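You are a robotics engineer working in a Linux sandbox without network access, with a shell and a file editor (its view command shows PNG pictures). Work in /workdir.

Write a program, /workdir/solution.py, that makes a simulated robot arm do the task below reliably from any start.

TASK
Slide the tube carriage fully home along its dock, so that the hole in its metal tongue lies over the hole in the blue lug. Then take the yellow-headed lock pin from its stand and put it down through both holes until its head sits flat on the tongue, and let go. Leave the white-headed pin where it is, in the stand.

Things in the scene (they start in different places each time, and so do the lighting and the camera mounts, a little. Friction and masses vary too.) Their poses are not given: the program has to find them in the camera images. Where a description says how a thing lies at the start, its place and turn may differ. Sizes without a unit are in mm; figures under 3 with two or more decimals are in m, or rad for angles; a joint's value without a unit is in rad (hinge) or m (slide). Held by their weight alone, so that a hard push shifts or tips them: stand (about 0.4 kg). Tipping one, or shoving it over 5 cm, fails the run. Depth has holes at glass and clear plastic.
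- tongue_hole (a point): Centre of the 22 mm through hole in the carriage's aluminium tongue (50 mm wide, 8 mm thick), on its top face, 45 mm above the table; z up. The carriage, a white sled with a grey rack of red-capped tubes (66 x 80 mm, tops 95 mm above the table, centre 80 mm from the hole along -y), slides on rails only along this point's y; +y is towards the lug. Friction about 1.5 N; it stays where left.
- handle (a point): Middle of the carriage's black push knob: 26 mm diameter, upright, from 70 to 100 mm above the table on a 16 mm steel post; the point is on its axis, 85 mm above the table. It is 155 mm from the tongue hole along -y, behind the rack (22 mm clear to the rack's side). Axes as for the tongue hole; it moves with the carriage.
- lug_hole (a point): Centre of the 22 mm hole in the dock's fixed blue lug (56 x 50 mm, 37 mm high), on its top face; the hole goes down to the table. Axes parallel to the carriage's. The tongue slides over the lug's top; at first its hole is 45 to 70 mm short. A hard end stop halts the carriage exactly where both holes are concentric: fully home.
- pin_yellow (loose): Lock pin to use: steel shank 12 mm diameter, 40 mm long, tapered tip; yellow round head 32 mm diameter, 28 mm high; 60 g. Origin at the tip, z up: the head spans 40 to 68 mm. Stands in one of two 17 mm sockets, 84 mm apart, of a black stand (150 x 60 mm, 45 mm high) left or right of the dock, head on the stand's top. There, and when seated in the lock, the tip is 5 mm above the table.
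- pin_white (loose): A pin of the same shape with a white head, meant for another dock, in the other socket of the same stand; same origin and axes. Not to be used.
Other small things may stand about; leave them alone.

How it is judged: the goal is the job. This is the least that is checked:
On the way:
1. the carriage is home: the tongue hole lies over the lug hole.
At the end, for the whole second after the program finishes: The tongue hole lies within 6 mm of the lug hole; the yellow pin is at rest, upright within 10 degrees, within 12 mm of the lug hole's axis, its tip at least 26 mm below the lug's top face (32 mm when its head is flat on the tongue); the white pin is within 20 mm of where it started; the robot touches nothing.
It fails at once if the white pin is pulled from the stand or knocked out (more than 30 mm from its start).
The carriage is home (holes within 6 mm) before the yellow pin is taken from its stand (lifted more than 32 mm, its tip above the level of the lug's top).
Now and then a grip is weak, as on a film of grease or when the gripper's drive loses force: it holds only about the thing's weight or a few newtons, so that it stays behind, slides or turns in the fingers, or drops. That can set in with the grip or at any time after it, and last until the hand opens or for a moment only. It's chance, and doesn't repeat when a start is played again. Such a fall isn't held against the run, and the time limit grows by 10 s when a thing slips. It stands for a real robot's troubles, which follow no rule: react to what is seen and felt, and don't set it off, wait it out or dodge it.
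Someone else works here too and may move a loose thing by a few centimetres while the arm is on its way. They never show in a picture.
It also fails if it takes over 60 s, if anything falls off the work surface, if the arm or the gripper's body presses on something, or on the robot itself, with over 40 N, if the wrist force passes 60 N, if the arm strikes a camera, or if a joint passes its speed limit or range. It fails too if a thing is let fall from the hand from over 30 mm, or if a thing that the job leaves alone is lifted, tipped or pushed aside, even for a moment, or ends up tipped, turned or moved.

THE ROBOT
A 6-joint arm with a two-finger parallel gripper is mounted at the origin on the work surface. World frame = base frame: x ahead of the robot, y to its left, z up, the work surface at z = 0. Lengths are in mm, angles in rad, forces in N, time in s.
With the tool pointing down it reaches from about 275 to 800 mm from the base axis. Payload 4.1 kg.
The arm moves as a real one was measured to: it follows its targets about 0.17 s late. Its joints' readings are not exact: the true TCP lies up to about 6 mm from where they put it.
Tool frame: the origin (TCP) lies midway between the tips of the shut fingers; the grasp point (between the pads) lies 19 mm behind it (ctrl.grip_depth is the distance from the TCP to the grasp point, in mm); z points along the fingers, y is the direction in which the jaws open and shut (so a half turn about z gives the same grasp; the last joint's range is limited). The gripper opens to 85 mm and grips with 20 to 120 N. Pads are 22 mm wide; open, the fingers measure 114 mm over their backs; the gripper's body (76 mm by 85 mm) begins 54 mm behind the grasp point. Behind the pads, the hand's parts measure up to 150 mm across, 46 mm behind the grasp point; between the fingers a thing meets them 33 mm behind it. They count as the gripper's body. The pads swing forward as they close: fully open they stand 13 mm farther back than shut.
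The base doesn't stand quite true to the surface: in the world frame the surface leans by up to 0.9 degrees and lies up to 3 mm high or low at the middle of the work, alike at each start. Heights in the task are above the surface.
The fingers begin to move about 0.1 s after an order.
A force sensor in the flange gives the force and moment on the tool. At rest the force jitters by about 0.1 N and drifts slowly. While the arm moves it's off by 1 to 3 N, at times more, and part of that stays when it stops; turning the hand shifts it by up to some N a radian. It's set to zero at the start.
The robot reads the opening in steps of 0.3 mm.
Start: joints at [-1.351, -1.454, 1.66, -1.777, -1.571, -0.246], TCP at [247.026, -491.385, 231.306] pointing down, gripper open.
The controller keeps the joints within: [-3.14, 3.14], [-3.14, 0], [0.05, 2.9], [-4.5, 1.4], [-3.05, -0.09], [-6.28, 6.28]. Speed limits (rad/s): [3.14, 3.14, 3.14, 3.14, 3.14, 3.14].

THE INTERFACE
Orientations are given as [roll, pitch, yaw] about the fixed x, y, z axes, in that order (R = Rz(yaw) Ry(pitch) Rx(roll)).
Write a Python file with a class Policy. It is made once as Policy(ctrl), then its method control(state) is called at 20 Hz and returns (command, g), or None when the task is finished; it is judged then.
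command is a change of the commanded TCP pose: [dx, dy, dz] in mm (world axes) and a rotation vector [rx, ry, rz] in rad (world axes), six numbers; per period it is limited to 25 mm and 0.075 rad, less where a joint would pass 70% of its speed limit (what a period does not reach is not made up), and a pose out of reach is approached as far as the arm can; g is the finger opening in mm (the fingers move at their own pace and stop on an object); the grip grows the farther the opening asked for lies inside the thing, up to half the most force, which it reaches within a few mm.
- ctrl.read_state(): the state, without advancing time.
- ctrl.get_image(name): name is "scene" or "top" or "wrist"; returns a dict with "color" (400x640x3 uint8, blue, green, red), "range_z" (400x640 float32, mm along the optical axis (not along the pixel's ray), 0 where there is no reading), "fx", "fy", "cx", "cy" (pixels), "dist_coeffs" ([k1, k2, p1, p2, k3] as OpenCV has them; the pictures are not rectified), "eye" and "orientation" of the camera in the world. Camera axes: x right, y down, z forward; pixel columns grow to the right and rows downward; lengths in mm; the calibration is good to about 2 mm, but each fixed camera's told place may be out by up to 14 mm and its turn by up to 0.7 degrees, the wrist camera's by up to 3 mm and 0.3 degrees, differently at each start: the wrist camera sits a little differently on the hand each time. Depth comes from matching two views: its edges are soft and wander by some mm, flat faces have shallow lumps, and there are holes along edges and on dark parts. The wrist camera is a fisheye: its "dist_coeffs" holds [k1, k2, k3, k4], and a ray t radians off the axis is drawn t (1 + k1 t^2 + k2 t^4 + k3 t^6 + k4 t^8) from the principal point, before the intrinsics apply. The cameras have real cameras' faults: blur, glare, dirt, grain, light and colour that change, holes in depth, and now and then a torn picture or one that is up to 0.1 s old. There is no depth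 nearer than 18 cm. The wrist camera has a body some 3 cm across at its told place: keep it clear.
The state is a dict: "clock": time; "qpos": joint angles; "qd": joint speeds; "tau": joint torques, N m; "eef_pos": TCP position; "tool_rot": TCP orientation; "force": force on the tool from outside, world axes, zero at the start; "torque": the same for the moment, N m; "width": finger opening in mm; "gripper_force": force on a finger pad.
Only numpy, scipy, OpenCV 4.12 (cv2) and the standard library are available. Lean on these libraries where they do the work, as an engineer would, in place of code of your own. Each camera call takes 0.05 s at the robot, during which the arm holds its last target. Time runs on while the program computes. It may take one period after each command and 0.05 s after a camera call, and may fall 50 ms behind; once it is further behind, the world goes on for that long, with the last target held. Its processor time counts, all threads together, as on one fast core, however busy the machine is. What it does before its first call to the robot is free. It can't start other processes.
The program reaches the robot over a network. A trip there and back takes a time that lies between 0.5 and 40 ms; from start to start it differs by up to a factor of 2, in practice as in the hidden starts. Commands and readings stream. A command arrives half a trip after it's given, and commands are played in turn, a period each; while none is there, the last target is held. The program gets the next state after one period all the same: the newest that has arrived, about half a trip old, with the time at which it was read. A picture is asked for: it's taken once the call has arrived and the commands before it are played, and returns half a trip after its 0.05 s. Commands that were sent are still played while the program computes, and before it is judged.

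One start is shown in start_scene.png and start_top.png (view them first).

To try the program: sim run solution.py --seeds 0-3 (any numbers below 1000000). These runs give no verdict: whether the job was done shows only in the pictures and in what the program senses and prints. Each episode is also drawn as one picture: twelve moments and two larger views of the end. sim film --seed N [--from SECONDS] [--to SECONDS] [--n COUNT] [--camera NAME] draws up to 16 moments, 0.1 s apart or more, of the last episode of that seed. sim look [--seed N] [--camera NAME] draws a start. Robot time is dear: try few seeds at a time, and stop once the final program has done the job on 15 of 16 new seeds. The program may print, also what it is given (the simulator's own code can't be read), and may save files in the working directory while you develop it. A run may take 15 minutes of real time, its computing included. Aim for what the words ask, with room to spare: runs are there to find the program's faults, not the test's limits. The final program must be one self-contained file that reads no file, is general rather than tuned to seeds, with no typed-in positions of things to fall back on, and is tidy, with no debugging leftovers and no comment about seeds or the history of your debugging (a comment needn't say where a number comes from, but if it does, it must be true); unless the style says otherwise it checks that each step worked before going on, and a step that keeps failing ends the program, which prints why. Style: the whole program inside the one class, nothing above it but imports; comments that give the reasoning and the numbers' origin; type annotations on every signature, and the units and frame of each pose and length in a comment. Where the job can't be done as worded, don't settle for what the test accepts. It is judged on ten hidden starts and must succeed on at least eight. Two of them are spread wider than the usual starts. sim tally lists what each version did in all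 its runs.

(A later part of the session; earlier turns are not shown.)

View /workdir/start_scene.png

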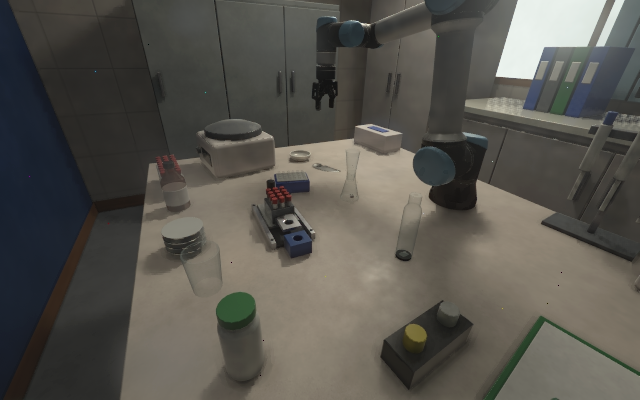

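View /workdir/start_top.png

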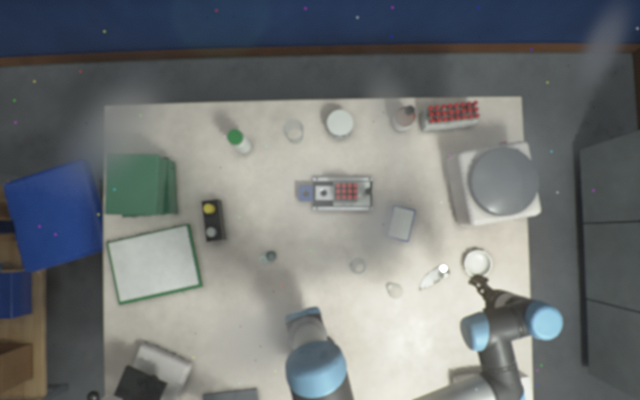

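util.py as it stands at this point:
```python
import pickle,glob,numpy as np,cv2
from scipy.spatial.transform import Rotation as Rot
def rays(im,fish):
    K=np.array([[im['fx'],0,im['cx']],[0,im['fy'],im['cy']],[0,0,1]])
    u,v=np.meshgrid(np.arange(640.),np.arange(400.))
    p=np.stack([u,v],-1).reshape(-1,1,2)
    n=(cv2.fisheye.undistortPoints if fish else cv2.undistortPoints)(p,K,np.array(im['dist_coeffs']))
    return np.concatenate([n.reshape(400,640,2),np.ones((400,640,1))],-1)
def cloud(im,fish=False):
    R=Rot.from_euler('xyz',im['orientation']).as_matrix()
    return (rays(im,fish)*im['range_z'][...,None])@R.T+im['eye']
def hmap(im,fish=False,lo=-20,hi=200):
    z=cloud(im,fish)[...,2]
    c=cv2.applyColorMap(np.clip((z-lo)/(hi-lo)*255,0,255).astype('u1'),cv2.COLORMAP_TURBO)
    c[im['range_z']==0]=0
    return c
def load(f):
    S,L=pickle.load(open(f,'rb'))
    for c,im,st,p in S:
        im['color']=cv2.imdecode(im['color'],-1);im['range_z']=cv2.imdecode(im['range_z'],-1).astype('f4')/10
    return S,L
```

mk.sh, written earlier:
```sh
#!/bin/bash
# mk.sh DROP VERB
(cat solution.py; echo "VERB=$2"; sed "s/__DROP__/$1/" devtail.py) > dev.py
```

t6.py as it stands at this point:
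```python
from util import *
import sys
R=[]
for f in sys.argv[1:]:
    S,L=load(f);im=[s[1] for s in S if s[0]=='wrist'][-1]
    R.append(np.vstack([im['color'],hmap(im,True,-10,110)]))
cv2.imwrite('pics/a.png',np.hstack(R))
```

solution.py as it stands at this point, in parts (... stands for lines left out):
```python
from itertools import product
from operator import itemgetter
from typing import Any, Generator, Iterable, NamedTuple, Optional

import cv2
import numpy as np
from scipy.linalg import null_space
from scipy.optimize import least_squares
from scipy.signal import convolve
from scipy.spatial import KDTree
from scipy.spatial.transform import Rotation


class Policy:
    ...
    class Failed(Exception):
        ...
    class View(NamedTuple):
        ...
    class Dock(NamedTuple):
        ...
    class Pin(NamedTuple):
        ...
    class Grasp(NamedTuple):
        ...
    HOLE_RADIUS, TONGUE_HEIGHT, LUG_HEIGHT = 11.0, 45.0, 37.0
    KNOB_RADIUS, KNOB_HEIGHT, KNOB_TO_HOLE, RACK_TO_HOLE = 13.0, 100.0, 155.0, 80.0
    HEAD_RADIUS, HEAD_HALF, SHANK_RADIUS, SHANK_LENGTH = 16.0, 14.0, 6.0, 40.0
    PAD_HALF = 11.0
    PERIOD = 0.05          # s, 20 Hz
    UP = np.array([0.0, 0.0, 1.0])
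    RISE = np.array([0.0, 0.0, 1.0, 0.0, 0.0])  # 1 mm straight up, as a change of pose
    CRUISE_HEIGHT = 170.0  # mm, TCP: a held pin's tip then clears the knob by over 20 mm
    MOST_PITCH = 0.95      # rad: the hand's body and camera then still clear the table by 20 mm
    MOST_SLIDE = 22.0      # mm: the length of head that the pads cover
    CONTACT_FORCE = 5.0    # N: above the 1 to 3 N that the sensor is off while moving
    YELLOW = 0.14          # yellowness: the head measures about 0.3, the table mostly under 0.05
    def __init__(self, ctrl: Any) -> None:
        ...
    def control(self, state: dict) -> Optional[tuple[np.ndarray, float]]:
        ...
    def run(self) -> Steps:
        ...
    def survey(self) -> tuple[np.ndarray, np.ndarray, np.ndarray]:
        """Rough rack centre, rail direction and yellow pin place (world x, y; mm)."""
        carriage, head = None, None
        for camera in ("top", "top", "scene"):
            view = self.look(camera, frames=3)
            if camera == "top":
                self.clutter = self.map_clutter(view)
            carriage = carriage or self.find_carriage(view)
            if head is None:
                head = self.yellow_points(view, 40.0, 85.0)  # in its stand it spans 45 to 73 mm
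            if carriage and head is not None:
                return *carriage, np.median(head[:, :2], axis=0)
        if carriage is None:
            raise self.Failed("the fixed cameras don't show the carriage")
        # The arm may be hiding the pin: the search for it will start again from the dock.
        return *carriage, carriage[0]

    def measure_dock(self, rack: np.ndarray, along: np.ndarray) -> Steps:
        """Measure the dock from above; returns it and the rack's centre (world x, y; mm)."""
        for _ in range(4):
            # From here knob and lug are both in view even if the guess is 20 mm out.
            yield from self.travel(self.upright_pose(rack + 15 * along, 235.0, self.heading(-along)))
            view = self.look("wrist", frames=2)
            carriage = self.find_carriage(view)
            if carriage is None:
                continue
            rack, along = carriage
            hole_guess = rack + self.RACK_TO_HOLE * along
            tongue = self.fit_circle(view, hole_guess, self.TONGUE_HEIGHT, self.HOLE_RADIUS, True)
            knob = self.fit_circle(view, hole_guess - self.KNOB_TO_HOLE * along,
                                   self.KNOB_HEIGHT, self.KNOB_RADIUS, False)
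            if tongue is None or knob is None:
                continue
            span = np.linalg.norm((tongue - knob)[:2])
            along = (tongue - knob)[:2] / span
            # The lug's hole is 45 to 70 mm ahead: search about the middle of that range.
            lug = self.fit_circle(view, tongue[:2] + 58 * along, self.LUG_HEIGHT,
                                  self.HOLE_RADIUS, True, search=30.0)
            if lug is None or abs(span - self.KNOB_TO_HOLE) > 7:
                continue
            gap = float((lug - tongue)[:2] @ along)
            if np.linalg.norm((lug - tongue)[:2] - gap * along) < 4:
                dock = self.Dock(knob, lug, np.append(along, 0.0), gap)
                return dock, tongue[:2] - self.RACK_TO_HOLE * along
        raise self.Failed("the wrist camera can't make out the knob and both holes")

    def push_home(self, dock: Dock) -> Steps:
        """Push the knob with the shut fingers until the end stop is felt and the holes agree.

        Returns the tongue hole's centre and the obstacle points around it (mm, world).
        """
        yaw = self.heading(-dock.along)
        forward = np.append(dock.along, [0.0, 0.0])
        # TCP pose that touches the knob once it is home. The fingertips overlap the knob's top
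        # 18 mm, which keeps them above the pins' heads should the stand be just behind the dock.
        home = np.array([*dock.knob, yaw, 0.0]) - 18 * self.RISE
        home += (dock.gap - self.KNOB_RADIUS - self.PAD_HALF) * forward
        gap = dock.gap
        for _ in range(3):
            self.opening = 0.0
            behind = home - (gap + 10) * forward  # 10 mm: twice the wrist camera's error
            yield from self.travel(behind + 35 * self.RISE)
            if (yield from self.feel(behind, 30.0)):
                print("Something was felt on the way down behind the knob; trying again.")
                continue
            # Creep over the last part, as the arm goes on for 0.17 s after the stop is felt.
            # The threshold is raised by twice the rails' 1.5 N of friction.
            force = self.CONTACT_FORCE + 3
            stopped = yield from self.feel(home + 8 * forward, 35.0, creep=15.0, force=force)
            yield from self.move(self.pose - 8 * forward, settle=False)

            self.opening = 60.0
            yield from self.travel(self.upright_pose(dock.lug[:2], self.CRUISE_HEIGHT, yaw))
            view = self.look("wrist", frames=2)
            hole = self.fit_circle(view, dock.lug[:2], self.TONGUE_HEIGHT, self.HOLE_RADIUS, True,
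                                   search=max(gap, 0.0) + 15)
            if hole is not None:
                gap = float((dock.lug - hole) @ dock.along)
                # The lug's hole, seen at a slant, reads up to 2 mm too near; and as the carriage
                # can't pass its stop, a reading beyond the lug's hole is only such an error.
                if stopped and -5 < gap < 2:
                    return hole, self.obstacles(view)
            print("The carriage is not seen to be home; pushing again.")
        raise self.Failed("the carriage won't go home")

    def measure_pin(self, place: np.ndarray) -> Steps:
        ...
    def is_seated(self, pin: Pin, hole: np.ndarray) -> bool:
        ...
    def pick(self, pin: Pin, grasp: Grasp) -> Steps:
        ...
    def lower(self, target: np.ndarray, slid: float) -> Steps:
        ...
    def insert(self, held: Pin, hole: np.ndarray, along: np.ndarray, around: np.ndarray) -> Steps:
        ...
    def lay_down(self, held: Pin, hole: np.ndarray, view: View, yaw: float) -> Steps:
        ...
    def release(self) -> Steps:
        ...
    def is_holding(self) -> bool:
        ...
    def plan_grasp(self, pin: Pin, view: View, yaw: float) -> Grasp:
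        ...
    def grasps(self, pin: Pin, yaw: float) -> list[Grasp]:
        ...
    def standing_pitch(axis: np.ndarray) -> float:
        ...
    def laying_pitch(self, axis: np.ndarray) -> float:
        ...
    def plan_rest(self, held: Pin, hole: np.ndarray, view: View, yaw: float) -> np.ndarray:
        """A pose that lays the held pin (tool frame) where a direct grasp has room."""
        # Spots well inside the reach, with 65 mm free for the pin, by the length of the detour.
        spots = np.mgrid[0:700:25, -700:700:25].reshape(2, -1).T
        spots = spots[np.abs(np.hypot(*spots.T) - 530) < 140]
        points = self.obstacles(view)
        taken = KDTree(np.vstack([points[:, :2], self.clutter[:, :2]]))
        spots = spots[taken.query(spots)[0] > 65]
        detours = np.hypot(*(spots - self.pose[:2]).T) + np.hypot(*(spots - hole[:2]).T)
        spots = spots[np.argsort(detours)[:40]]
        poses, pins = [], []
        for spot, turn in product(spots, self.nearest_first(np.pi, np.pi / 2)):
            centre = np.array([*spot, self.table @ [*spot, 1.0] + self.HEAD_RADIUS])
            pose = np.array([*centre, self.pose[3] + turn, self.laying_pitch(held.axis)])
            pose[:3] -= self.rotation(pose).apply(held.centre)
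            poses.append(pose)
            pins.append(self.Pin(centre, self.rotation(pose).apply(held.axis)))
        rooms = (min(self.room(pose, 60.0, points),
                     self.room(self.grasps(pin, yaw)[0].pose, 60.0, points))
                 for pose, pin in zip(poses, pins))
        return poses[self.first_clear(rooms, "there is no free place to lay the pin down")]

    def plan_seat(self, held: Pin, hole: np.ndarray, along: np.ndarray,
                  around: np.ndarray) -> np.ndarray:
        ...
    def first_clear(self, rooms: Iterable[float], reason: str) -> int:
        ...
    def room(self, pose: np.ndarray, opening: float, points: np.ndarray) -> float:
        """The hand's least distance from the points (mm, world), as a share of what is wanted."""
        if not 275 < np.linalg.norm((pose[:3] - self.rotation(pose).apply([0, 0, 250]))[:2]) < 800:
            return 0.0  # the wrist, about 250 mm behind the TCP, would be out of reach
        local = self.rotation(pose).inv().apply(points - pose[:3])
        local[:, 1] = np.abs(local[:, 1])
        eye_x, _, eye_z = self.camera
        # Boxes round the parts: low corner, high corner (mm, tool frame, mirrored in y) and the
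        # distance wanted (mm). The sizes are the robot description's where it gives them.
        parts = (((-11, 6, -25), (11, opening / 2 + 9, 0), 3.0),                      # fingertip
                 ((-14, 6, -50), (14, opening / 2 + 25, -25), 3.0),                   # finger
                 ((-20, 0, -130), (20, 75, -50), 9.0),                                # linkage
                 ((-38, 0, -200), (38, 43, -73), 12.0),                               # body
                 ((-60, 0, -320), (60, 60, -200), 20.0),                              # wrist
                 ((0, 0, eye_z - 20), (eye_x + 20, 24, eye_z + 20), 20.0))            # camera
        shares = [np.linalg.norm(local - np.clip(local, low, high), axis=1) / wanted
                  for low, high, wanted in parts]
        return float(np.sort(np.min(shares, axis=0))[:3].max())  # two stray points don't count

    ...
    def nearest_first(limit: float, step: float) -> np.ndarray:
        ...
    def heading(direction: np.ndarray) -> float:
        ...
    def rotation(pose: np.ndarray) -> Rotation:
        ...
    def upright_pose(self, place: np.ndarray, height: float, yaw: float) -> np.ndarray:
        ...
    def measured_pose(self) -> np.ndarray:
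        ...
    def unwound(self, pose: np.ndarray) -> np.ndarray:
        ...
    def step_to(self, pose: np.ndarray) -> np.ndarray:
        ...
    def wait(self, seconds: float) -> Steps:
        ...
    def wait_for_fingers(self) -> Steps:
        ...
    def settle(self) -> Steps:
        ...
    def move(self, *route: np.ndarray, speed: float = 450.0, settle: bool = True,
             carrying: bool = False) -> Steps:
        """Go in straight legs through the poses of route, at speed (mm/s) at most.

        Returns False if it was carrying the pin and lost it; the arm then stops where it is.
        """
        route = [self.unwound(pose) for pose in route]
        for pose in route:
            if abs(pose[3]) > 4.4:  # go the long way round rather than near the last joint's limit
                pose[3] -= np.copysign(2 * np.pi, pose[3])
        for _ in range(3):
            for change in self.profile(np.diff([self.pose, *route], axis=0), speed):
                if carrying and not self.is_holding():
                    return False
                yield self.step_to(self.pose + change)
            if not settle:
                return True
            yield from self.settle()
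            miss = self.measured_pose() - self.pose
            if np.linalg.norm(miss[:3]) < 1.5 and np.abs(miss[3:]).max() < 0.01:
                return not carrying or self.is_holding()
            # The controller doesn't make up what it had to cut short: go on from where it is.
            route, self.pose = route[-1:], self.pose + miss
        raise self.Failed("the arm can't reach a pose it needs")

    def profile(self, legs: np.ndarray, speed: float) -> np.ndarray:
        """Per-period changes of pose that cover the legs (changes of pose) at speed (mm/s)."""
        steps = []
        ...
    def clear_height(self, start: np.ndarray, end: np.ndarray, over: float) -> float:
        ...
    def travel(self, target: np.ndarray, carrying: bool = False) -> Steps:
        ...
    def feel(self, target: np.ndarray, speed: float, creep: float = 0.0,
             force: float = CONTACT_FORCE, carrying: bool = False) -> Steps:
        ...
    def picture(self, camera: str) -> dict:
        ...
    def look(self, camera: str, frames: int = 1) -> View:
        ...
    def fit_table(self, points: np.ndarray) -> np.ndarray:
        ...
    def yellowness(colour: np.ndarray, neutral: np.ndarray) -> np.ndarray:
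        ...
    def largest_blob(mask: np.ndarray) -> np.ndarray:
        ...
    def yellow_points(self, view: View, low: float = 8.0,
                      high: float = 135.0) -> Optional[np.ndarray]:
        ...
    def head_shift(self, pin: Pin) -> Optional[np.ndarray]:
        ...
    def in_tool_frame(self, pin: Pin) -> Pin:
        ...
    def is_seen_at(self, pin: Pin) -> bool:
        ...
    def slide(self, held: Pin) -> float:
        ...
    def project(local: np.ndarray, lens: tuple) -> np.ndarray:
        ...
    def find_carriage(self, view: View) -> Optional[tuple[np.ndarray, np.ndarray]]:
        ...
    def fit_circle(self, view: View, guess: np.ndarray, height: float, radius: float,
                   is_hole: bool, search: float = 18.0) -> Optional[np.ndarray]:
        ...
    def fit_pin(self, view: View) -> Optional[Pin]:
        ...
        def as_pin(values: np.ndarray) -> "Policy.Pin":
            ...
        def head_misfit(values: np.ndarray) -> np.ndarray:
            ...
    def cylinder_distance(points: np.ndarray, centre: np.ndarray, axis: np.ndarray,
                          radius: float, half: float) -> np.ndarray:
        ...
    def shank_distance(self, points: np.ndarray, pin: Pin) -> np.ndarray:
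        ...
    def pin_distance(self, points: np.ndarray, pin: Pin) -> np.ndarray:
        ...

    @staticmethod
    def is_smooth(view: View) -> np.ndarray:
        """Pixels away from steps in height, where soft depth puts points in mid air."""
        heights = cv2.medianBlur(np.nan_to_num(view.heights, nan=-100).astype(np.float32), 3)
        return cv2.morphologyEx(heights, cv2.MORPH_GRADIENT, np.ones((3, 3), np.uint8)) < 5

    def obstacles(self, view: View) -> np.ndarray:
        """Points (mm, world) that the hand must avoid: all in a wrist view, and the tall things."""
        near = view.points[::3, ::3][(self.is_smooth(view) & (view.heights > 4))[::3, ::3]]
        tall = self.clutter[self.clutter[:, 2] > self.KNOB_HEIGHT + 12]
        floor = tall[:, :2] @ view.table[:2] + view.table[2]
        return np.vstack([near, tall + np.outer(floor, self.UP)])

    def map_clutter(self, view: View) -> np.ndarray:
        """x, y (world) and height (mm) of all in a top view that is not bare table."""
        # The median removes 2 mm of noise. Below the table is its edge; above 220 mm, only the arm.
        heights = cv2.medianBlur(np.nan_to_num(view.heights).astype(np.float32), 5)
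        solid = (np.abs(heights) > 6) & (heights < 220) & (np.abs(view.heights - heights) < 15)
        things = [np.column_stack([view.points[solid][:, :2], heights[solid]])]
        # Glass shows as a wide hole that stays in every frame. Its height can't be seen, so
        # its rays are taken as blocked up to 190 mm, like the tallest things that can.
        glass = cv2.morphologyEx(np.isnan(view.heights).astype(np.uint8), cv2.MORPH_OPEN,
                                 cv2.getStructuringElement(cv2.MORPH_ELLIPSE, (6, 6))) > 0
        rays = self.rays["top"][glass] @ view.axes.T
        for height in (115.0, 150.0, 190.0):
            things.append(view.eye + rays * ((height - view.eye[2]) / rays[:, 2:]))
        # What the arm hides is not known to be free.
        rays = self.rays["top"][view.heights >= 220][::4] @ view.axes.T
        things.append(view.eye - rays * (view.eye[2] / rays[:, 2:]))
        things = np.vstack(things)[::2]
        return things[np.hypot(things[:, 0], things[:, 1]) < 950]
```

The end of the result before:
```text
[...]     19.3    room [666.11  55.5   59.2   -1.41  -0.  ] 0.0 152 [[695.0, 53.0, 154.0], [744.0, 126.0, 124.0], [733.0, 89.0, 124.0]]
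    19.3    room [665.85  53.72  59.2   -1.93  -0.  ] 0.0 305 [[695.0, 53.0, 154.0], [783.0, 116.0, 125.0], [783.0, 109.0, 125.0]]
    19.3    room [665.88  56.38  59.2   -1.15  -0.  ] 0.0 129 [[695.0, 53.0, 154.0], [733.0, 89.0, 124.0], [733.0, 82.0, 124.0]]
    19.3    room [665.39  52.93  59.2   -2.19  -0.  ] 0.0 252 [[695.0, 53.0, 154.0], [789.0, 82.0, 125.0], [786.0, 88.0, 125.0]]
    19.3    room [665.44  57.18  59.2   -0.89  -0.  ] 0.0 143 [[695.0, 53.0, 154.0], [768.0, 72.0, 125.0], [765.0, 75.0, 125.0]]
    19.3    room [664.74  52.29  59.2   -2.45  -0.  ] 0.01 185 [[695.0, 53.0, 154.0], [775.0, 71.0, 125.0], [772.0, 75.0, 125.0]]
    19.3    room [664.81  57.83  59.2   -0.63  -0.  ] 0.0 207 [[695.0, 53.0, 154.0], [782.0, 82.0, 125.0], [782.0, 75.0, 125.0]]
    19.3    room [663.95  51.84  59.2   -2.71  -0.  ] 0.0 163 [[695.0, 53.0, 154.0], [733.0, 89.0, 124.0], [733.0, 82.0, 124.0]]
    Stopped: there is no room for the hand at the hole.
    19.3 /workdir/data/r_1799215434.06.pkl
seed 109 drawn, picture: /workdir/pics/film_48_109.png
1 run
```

```bash
cd /workdir; cp solution.py v1.py; python3 - <<'E'
s=open('solution.py').read()
def rep(a,b):
    global s
    assert s.count(a)==1,a
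    s=s.replace(a,b)
def between(a,b,new):
    global s
    i=s.index(a);j=s.index(b,i);s=s[:i]+new+s[j:]
between("        carriage, head = None, None\n","    def measure_dock",'''        for _ in range(3):
            top, side = self.look("top", frames=3), self.look("scene", frames=3)
            from_top, from_side = self.find_carriage(top), self.find_carriage(side)
            if from_top or from_side:
                break
        else:
            raise self.Failed("the fixed cameras don't show the carriage")
        rack, along = from_top or from_side
        # The carriage's two places show how far the cameras disagree (world x, y; mm).
        disagreement = from_side[0] - rack if from_side else np.zeros(2)
        self.clutter = self.map_clutter(top, side, disagreement)
        for view, offset in ((top, 0.0), (side, disagreement)):
            head = self.yellow_points(view, 40.0, 85.0)  # in its stand it spans 45 to 73 mm
            if head is not None:
                return rack, along, np.median(head[:, :2], axis=0) - offset
        # The arm may be hiding the pin: the search for it will start again from the dock.
        return rack, along, rack

''')
i=s.index("    def map_clutter(");s=s[:i]+'''    def map_clutter(self, top: View, side: View, disagreement: np.ndarray) -> np.ndarray:
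        """x, y (world) and height (mm) of all in the top view that is not bare table.

        The side view shows things displaced by disagreement (world x, y; mm).
        """
        # The median removes 2 mm of noise. Below the table is its edge; above 220 mm, only the arm.
        heights = cv2.medianBlur(np.nan_to_num(top.heights).astype(np.float32), 5)
        solid = (np.abs(heights) > 6) & (heights < 220) & (np.abs(top.heights - heights) < 15)
        things = [np.column_stack([top.points[solid][:, :2], heights[solid]])]

        def along_rays(pixels: np.ndarray, height: float) -> np.ndarray:
            """x, y (world) and height (mm) of the masked pixels' rays at that height."""
            rays = self.rays["top"][pixels] @ top.axes.T
            drop = top.eye[2] - top.table @ [*top.eye[:2], 1.0] - height
            return np.column_stack([top.eye[:2] - drop * rays[:, :2] / rays[:, 2:],
                                    np.full(len(rays), height)])

        # What the arm hides is not known to be free.
        things.append(along_rays(top.heights >= 220, 0.0)[::4])

        # Glass shows as a wide hole that stays in every frame, and its height can't be seen. Take
        # its rays as blocked up to 190 mm, like the tallest things that can, except where the
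        # side view sees well past them with 4 pixels (about 10 mm) to spare all round.
        holes = cv2.morphologyEx(np.isnan(top.heights).astype(np.uint8), cv2.MORPH_OPEN,
                                 cv2.getStructuringElement(cv2.MORPH_ELLIPSE, (6, 6))) > 0
        glass = np.vstack([along_rays(holes, height) for height in (40.0, 115.0, 140.0, 165.0, 190.0)])
        places = glass[:, :2] + disagreement
        points = np.column_stack([places, places @ side.table[:2] + side.table[2] + glass[:, 2]])
        local = (points - side.eye) @ side.axes
        # That lens bends rays by about a pixel at most, so a pinhole will do.
        columns, rows = (local / np.maximum(local[:, 2:], 1) @ side.lens[0].T)[:, :2].T
        ranges = np.nan_to_num(np.linalg.norm(side.points - side.eye, axis=2)).astype(np.float32)
        ranges = cv2.erode(cv2.medianBlur(ranges, 3), np.ones((9, 9), np.uint8))
        free = map_coordinates(ranges, [rows, columns], order=0) > np.linalg.norm(local, axis=1) + 25
        things = np.vstack([*things, glass[~free]])[::2]
        return things[np.hypot(things[:, 0], things[:, 1]) < 950]
'''
rep("from scipy.optimize","from scipy.ndimage import map_coordinates\nfrom scipy.optimize")
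rep("reads up to 2 mm too near","reads up to 3 mm too near")
rep("stopped and -5 < gap < 2","stopped and -6 < gap < 2")
open('solution.py','w').write(s)
E
cat > t10.py <<'E'
from util import *
from solution import Policy
import time
class C:
    def get_image(s,n): s.k+=1; return s.d[n] if not(n=='top' and s.k%2) else s.d['top2']
MM=[]
for f in sorted(glob.glob('data/s0*')):
    c=C();c.k=0;c.d=pickle.load(open(f,'rb'));p=Policy(c);p.state=c.d['st'];t=time.time()
    print(p.survey(),time.time()-t)
    M=np.full((340,600,3),255,'u1')
    for x,y,h in p.clutter[np.argsort(p.clutter[:,2])]: cv2.circle(M,(int(300-y/2),int(470-x/2)),1,cv2.applyColorMap(np.uint8([[np.clip(h,0,200)*1.25]]),cv2.COLORMAP_TURBO)[0,0].tolist(),-1)
    MM.append(M)
MM.append(M*0)
cv2.imwrite('pics/a.png',np.vstack([np.hstack(MM[i:i+3]) for i in (0,3,6)]))
E
python3 t10.py
```

View /workdir/pics/a.png

```text
(array([ 555., -100.]), array([-0.05233596,  0.99862953]), array([ 529.73731456, -374.60045183])) 0.1462235450744629
(array([ 455., -140.]), array([0.25881905, 0.96592583]), array([ 493.72235349, -334.42554542])) 0.12286615371704102
(array([555.,  90.]), array([-0.30901699,  0.95105652]), array([ 478.80309219, -248.97404868])) 0.13446402549743652
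(array([545.,  15.]), array([0.30901699, 0.95105652]), array([ 436.7889566 , -198.65349587])) 0.12448763847351074
(array([ 680., -105.]), array([0.15643447, 0.98768834]), array([498.30886637, 220.90548029])) 0.13802790641784668
(array([ 640. , -122.5]), array([0.20791169, 0.9781476 ]), array([ 449.37444737, -368.83045119])) 0.13010215759277344
(array([ 665., -140.]), array([0.05233596, 0.99862953]), array([374.73516339, 357.53925907])) 0.13651776313781738
(array([565.,   5.]), array([0.15643447, 0.98768834]), array([ 515.05084179, -262.34044232])) 0.14143872261047363
```

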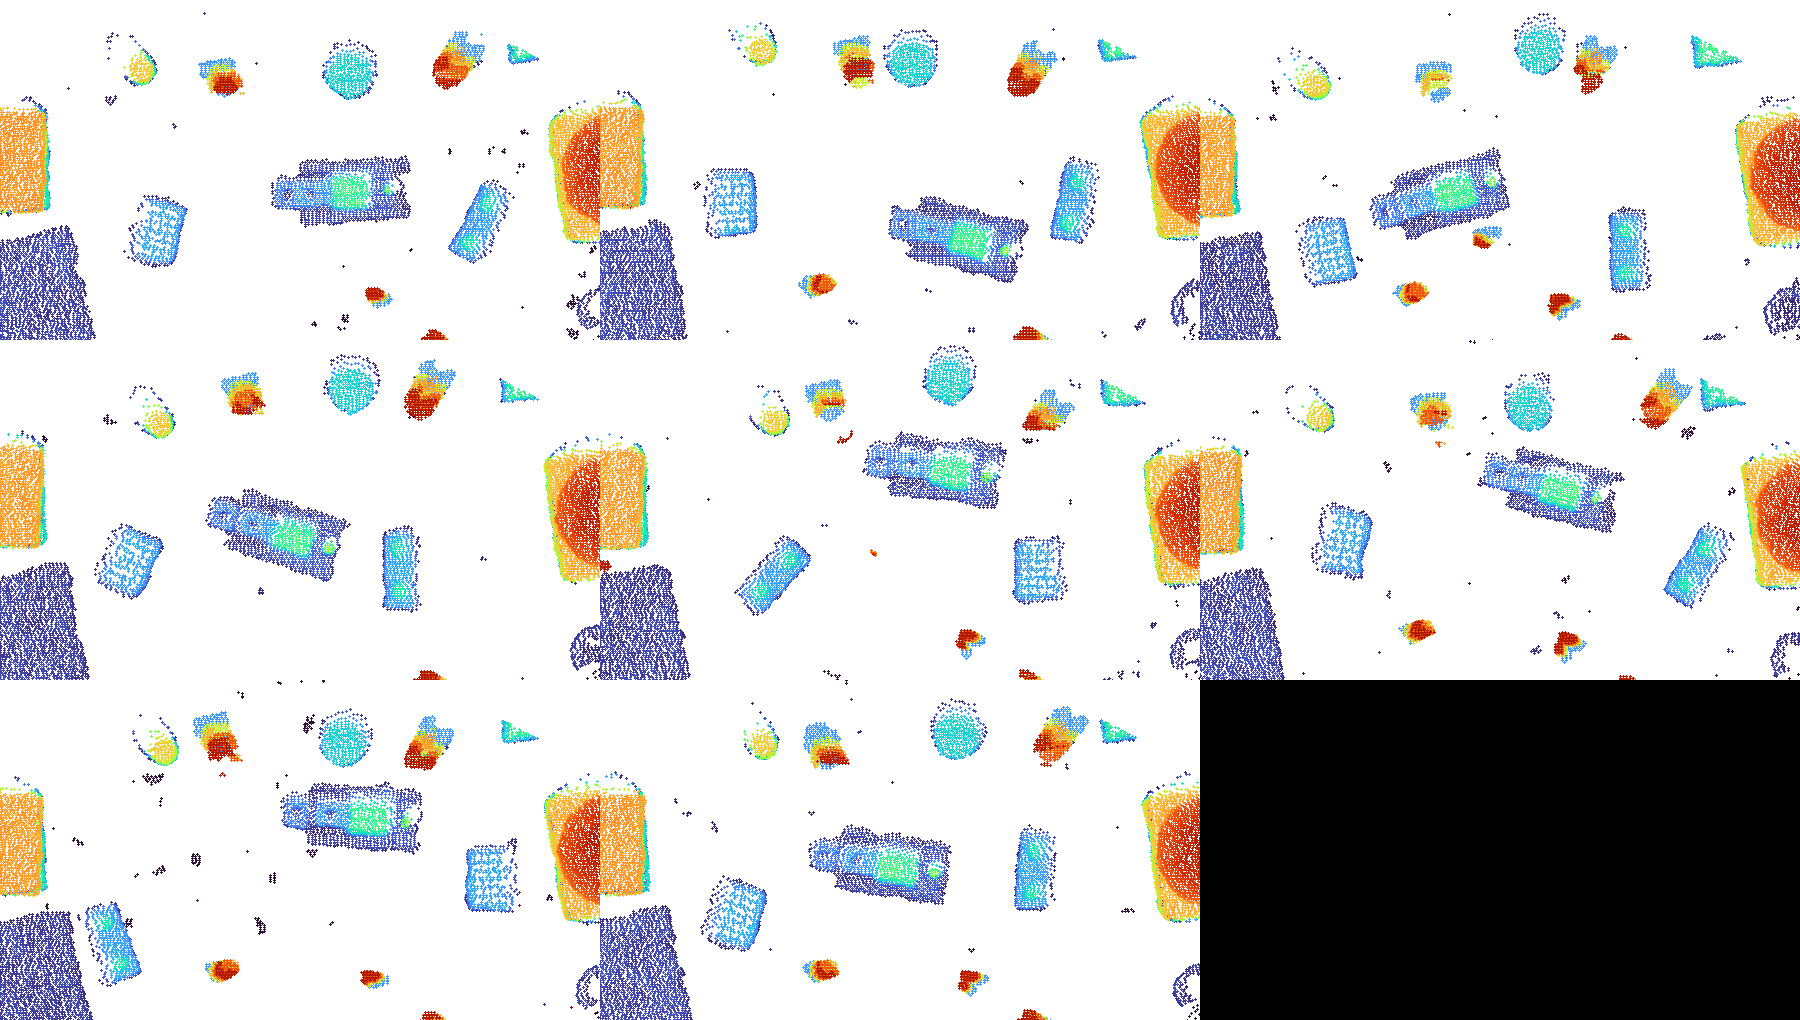

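```bash
cd /workdir; python3 - <<'E'
s=open('solution.py').read()
def rep(a,b):
    global s
    assert s.count(a)==1,a
    s=s.replace(a,b)
def between(a,b,new):
    global s
    i=s.index(a);j=s.index(b,i);s=s[:i]+new+s[j:]
rep('''        ranges = cv2.erode(cv2.medianBlur(ranges, 3), np.ones((9, 9), np.uint8))''','''        ranges = cv2.morphologyEx(ranges, cv2.MORPH_CLOSE, np.ones((5, 5), np.uint8))  # edge holes
        ranges = cv2.erode(ranges, np.ones((9, 9), np.uint8))''')
between("    def obstacles(","    def map_clutter(",'''    def obstacles(self, view: View) -> np.ndarray:
        """Points (mm, world) in a wrist view that the hand must avoid."""
        return view.points[::3, ::3][(self.is_smooth(view) & (view.heights > 4))[::3, ::3]]

''')
between('''        if not 275 < np.linalg.norm((pose''',"        local = self.rotation(pose).inv().apply(points",'''        if not 275 < np.linalg.norm((pose[:3] - self.rotation(pose).apply([0, 0, 250]))[:2]) < 800:
            return 0.0  # the wrist, about 250 mm behind the TCP, would be out of reach
        # The wrist camera misses glass, and tall things outside its view: those are in the map.
        tall = self.clutter[self.clutter[:, 2] > self.KNOB_HEIGHT + 12]
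        tall = tall + np.outer(tall[:, :2] @ self.table[:2] + self.table[2], self.UP)
        seen, mapped = self.shares(pose, opening, points), self.shares(pose, opening, tall)
        # Two stray points don't count.
        seen_room, mapped_room = (np.sort(np.append(shares, [9, 9, 9]))[2] for shares in (seen, mapped))
        if mapped_room < 0.5 and abs(pose[4]) < 0.15 and pose[2] > self.upright_pose(pose[:2], 45, 0)[2]:
            # The map draws glass too large. It may not forbid the job's own poses, upright at
            # the stand or the hole, but the fewer of its points such a pose meets, the better.
            mapped_room = 0.4 + 0.1 / np.sum(mapped < 1)
        return float(min(seen_room, mapped_room))

    def shares(self, pose: np.ndarray, opening: float, points: np.ndarray) -> np.ndarray:
        """Each point's (mm, world) distance from the hand, as a share of the distance wanted."""
''')
rep('''        shares = [np.linalg.norm(local - np.clip(local, low, high), axis=1) / wanted
                  for low, high, wanted in parts]
        return float(np.sort(np.min(shares, axis=0))[:3].max())  # two stray points don't count
''','''        return np.min([np.linalg.norm(local - np.clip(local, low, high), axis=1) / wanted
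                       for low, high, wanted in parts], axis=0)
''')
rep('''"""The hand's least distance from the points (mm, world), as a share of what is wanted."""''','''"""The room round the hand (opening in mm) among points (mm, world); 1 is as wanted."""''')
rep('''        if mapped_room < 0.5 and abs(pose[4]) < 0.15 and pose[2] > self.upright_pose(pose[:2], 45, 0)[2]:
''','''        height = pose[2] - self.table @ [*pose[:2], 1.0]
        if mapped_room < 0.5 and abs(pose[4]) < 0.15 and height > self.TONGUE_HEIGHT:
''')
rep("taken = KDTree(np.vstack([points[:, :2], self.clutter[:, :2]]))","taken = KDTree(np.vstack([points, self.clutter])[:, :2])")
open('solution.py','w').write(s)
E
python3 t10.py >/dev/null; ./mk.sh 0 1; cat >> dev.py <<'E'

Dev=Policy
class Policy(Dev):
    def room(s,pose,o,pts):
        r=super().room(pose,o,pts);s.t('   room',pose.round(2),round(r,2));return r
E
sim run dev.py --seeds 109
```

View /workdir/pics/a.png

```text
seed 109: ran (27.95 s, 0.3 s of it while the program computed)
  peaks (forces smoothed over 0.04 s; joint_speed as a share of its limit): {'wrist_N': 11.09, 'joint_speed': 0.41}
  printed:
    2.4 dock lug [662.   52.2  45.5] ang -6 gap 65.5 span 152.4
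    5.2   feel False left 0.0 peak 1.7 end [ 0.1 -0.1 -0.3]
    9.1   feel True left 5.1 peak 12.8 end [-0.6 -4.9 -2.1]
    10.8 home: hole-lug [0.5 3.5 8.4]
    12.7 pin [447.4 388.6  63.2] [0. 0. 1.] rel hole [-215.1  332.9    9.3] guess off 8.0
    12.7    room [447.41 388.56  54.69  -1.67   0.  ] 1.18
    12.7 grasp [447.41 388.56  54.69  -1.67   0.  ] (60.0, 32.0, True)
          13.8:[-0.4 -0.3 -0.2] w60 f0
    15.5   feel False left 0.0 peak 1.4 end [0.5 0.7 0.1]
          15.5:[-0.4 -0.6 -0.2] w60 f0 | 16.1:[-0.1  3.5 -0.2] w30 f59 | 17.0:[0.1 0.5 0. ] w30 f59 | 18.0:[0.4 0.1 0.2] w30 f59
    18.0    room [666.    55.21  59.19  -1.67  -0.  ] 1.12
    18.0 seat [666.    55.21  59.19  -1.67  -0.  ] held [-0.1  3.5 -8.7]
          19.9:[0.1 0.5 0. ] w30 f59
    24.5   feel True left 3.6 peak 9.4 end [ 0.6 -0.1  2.1]
    26.3 pin [662.2  55.1  67.9] [0. 0. 1.] rel hole [-0.3 -0.6 14. ] guess off 4.0
    Done: the carriage is home and the yellow pin is seated.
    26.3 /workdir/data/r_1799216058.41.pkl
seed 109 drawn, picture: /workdir/pics/film_49_109.png
1 run
```

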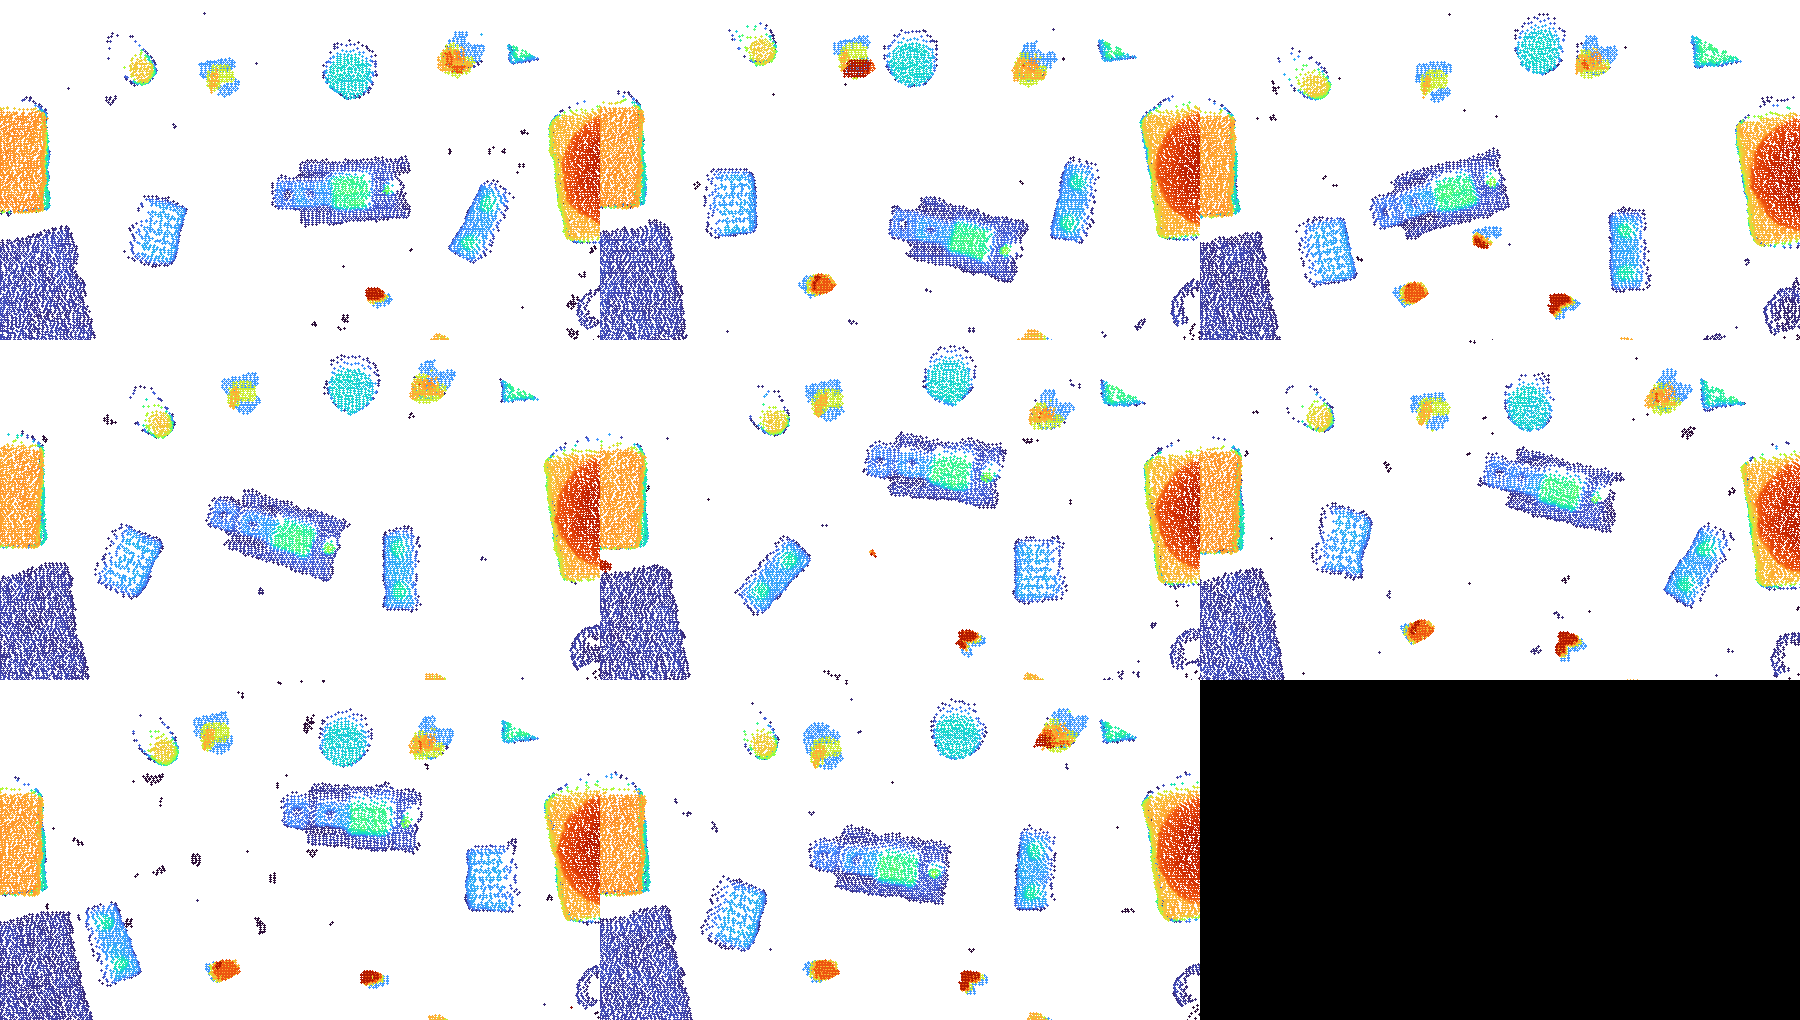

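```bash
cd /workdir; sed -i 's/reads up to 3 mm too near/reads up to 4 mm too near/; s/stopped and -6 < gap < 2/stopped and -6 < gap < 3/; s/home + 8 \* forward, 35.0, creep=15.0/home + 10 * forward, 35.0, creep=17.0/' solution.py; awk 'length>105{print FILENAME": "FNR": "length}' solution.py; ./mk.sh 1 0; sim run dev.py --seeds 6 | grep -v '^          '
```

```text
seed 6: ran (60.72 s, 0.56 s of it while the program computed)
  peaks (forces smoothed over 0.04 s; joint_speed as a share of its limit): {'wrist_N': 12.04, 'joint_speed': 0.42}
  printed:
    2.4 dock lug [675.    6.9  48.3] ang -5 gap 66.0 span 152.3
    5.2   feel False left 0.0 peak 1.1 end [-0.2 -0.1 -0.7]
    8.8   feel True left 9.4 peak 12.4 end [-0.7 -3.6 -1. ]
    10.5 home: hole-lug [0.5 2.  7.9]
    12.8 pin [380.2 360.7  64.4] [0. 0. 1.] rel hole [-295.3  351.8    8.2] guess off 7.0
    12.8 grasp [380.16 360.7   55.93  -1.65   0.  ] (60.0, 32.0, True)
    15.7   feel False left 0.0 peak 1.7 end [ 0.2  0.5 -0.3]
    18.2 seat [677.3    9.53  62.11  -1.65  -0.  ] held [ 0.8  1.7 -8.1]
    19.3 FORCED DROP
    The pin was dropped on the way; looking for it.
    21.4 pin [698.1  78.4  27. ] [0.74 0.67 0.02] rel hole [ 22.6  69.6 -29.2] guess off 61.0
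    21.4 grasp [698.11  78.44  23.02   0.73   0.  ] (60.0, 32.0, False)
    26.1   feel False left 0.0 peak 1.4 end [-0.9 -0.2 -0.4]
    The pin slipped out of the fingers; trying again.
    29.5 pin [698.3  76.3  26.9] [0.74 0.68 0.03] rel hole [ 22.9  67.4 -29.4] guess off 2.0
    29.5 grasp [698.34  76.29  22.89   0.74   0.  ] (60.0, 32.0, False)
    32.4   feel False left 0.0 peak 2.0 end [-1.  -0.5  0.6]
    The pin lies awkwardly; moving it to a free place.
    40.0   feel True left 2.9 peak 9.5 end [ 0.7 -0.   2. ]
    41.9 pin [625.5 123.7  25.5] [-0.67  0.75 -0.01] rel hole [-50.  114.8 -30.7] guess off 1.0
    41.9 grasp [627.35 121.63  22.62   2.3    0.75] (60.0, 32.0, True)
    45.4   feel False left 0.0 peak 1.2 end [-0.2 -0.5 -0.2]
    47.9 seat [676.86   6.63  66.99  -1.91  -0.83] held [ 1.3  2.  -3.4]
    56.2   feel True left 0.9 peak 6.5 end [-0.5 -0.1  2.4]
    58.8 pin [676.6  13.1  70.1] [0. 0. 1.] rel hole [ 1.2  4.2 13.9] guess off 2.0
    Done: the carriage is home and the yellow pin is seated.
    58.8 /workdir/data/r_1799216157.96.pkl
seed 6 drawn, picture: /workdir/pics/film_50_6.png
1 run
```

```bash
cd /workdir; sim run solution.py --seeds 200-215 | grep -v drawn
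```

```text
seed 200: ran (34.17 s)
  peaks (forces smoothed over 0.04 s; joint_speed as a share of its limit): {'wrist_N': 11.81, 'joint_speed': 0.51}
  printed:
    The grip is weak; putting the pin back for a new one.
    Done: the carriage is home and the yellow pin is seated.
seed 201: ran (28.43 s)
  peaks (forces smoothed over 0.04 s; joint_speed as a share of its limit): {'wrist_N': 15.18, 'joint_speed': 0.43}
  printed:
    Done: the carriage is home and the yellow pin is seated.
seed 202: ran (27.65 s)
  peaks (forces smoothed over 0.04 s; joint_speed as a share of its limit): {'wrist_N': 11.76, 'joint_speed': 0.39}
  printed:
    Done: the carriage is home and the yellow pin is seated.
seed 203: ran (27.49 s)
  peaks (forces smoothed over 0.04 s; joint_speed as a share of its limit): {'wrist_N': 12.02, 'joint_speed': 0.44}
  printed:
    Done: the carriage is home and the yellow pin is seated.
seed 204: ran (26.16 s, 0.05 s of it while the program computed)
  peaks (forces smoothed over 0.04 s; joint_speed as a share of its limit): {'wrist_N': 11.14, 'joint_speed': 0.48}
  printed:
    Done: the carriage is home and the yellow pin is seated.
seed 205: ran (26.33 s)
  peaks (forces smoothed over 0.04 s; joint_speed as a share of its limit): {'wrist_N': 11.53, 'joint_speed': 0.48}
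  printed:
    Done: the carriage is home and the yellow pin is seated.
seed 206: ran (27.82 s, 0.05 s of it while the program computed)
  peaks (forces smoothed over 0.04 s; joint_speed as a share of its limit): {'wrist_N': 10.93, 'joint_speed': 0.42}
  printed:
    Done: the carriage is home and the yellow pin is seated.
seed 207: ran (29.73 s, 0.06 s of it while the program computed)
  peaks (forces smoothed over 0.04 s; joint_speed as a share of its limit): {'wrist_N': 12.5, 'joint_speed': 0.4}
  printed:
    Done: the carriage is home and the yellow pin is seated.
seed 208: ran (27.77 s)
  peaks (forces smoothed over 0.04 s; joint_speed as a share of its limit): {'wrist_N': 10.83, 'joint_speed': 0.39}
  printed:
    Done: the carriage is home and the yellow pin is seated.
seed 209: ran (28.25 s)
  peaks (forces smoothed over 0.04 s; joint_speed as a share of its limit): {'wrist_N': 12.43, 'joint_speed': 0.47}
  printed:
    Done: the carriage is home and the yellow pin is seated.
seed 210: ran (28.55 s)
  peaks (forces smoothed over 0.04 s; joint_speed as a share of its limit): {'wrist_N': 12.9, 'joint_speed': 0.41}
  printed:
    Done: the carriage is home and the yellow pin is seated.
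seed 211: ran (26.8 s, 0.05 s of it while the program computed)
  peaks (forces smoothed over 0.04 s; joint_speed as a share of its limit): {'wrist_N': 13.01, 'joint_speed': 0.37}
  printed:
    Done: the carriage is home and the yellow pin is seated.
seed 212: ran (28.08 s)
  peaks (forces smoothed over 0.04 s; joint_speed as a share of its limit): {'wrist_N': 12.66, 'joint_speed': 0.5}
  printed:
    Done: the carriage is home and the yellow pin is seated.
seed 213: ran (43.93 s)
  peaks (forces smoothed over 0.04 s; joint_speed as a share of its limit): {'wrist_N': 13.72, 'joint_speed': 0.43}
  printed:
    The grip is weak; putting the pin back for a new one.
    The grip is weak; putting the pin back for a new one.
    Done: the carriage is home and the yellow pin is seated.
seed 214: ran (36.73 s, 0.05 s of it while the program computed)
  peaks (forces smoothed over 0.04 s; joint_speed as a share of its limit): {'wrist_N': 14.11, 'joint_speed': 0.42}
  printed:
    The grip is weak; putting the pin back for a new one.
    Done: the carriage is home and the yellow pin is seated.
seed 215: ran (27.68 s)
  peaks (forces smoothed over 0.04 s; joint_speed as a share of its limit): {'wrist_N': 15.42, 'joint_speed': 0.34}
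  printed:
    Done: the carriage is home and the yellow pin is seated.
16 run
```

```bash
cd /workdir; python3 -c "
import cv2,glob,numpy as np
F=[sorted(glob.glob(f'pics/film_*_{s}.png'))[-1] for s in range(200,216)]
T=[]
for f in F:
    i=cv2.imread(f);T.append(np.hstack([cv2.resize(i[675:,150:450],(200,300)),cv2.resize(i[0:225,0:300],(200,150)).repeat(1,0) if 0 else np.vstack([cv2.resize(i[60:225,30:300],(280,150)),cv2.resize(i[510:675,930:1200],(280,150))])]))
cv2.imwrite('pics/a.png',np.vstack([np.hstack(T[k:k+4]) for k in range(0,16,4)]))"; sim tally | tail -15; grep -n -i "seed\|debug\|lambda" solution.py; rm -rf data old sol_dbg.py v1.py t?.py t10.py probe?.py inject.py dev.py devtail.py mk.sh util.py __pycache__; ls
```

View /workdir/pics/a.png

```text
versions 1-1: 8 runs
version 2, probe1.py: 3 runs, on seeds 2-4; peak wrist force 2 N, highest fall 0 mm, largest shift of a thing to be left alone 0 mm
version 3, dev.py: 3 runs, on seeds 0-2; peak wrist force 14 N, highest fall 0 mm, largest shift of a thing to be left alone 6 mm
version 4, dev.py: 4 runs, on seeds 0,2-4; peak wrist force 14 N, highest fall 0 mm, largest shift of a thing to be left alone 2 mm
version 5, dev.py: 4 runs, on seeds 5-8; peak wrist force 44 N, highest fall 136 mm, largest shift of a thing to be left alone 2 mm
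version 6, dev.py: 4 runs, on seeds 5-8; peak wrist force 15 N, highest fall 150 mm, largest shift of a thing to be left alone 1 mm
version 7, dev.py: 4 runs, on seeds 9-12; peak wrist force 14 N, highest fall 145 mm, largest shift of a thing to be left alone 4 mm
version 8, dev.py: 1 runs, on seeds 13; peak wrist force 12 N, highest fall 0 mm, largest shift of a thing to be left alone 0 mm
version 9, solution.py: 16 runs, on seeds 100-115; peak wrist force 16 N, highest fall 0 mm, largest shift of a thing to be left alone 3 mm
version 10, dev.py: 1 runs, on seeds 109; peak wrist force 9 N, highest fall 0 mm, largest shift of a thing to be left alone 2 mm
version 11, dev.py: 1 runs, on seeds 109; peak wrist force 11 N, highest fall 0 mm, largest shift of a thing to be left alone 2 mm
version 12, dev.py: 1 runs, on seeds 6; peak wrist force 12 N, highest fall 118 mm, largest shift of a thing to be left alone 0 mm
version 13, solution.py as it stands: 16 runs, on seeds 200-215; peak wrist force 15 N, highest fall 0 mm, largest shift of a thing to be left alone 3 mm
pics
solution.py
start_scene.png
start_top.png
```

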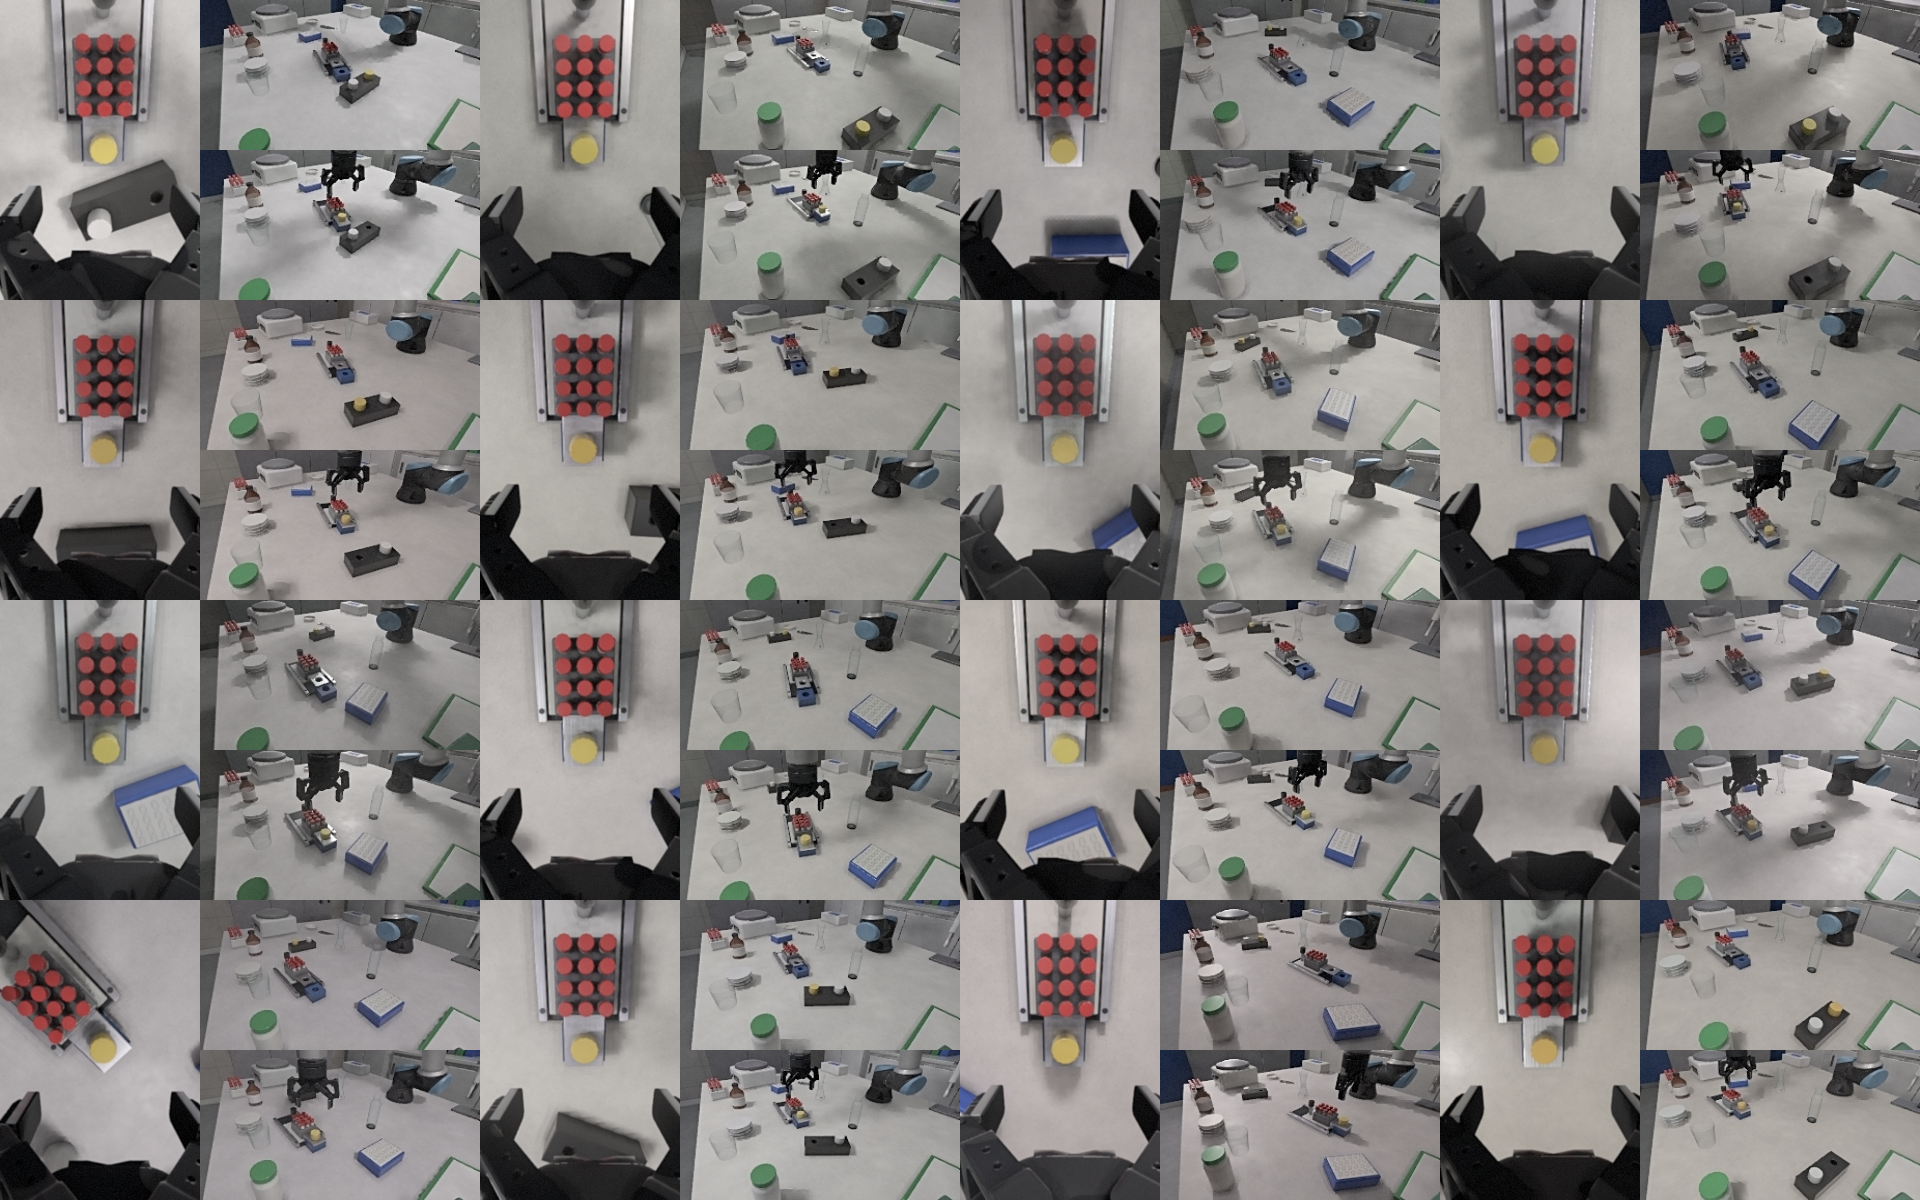

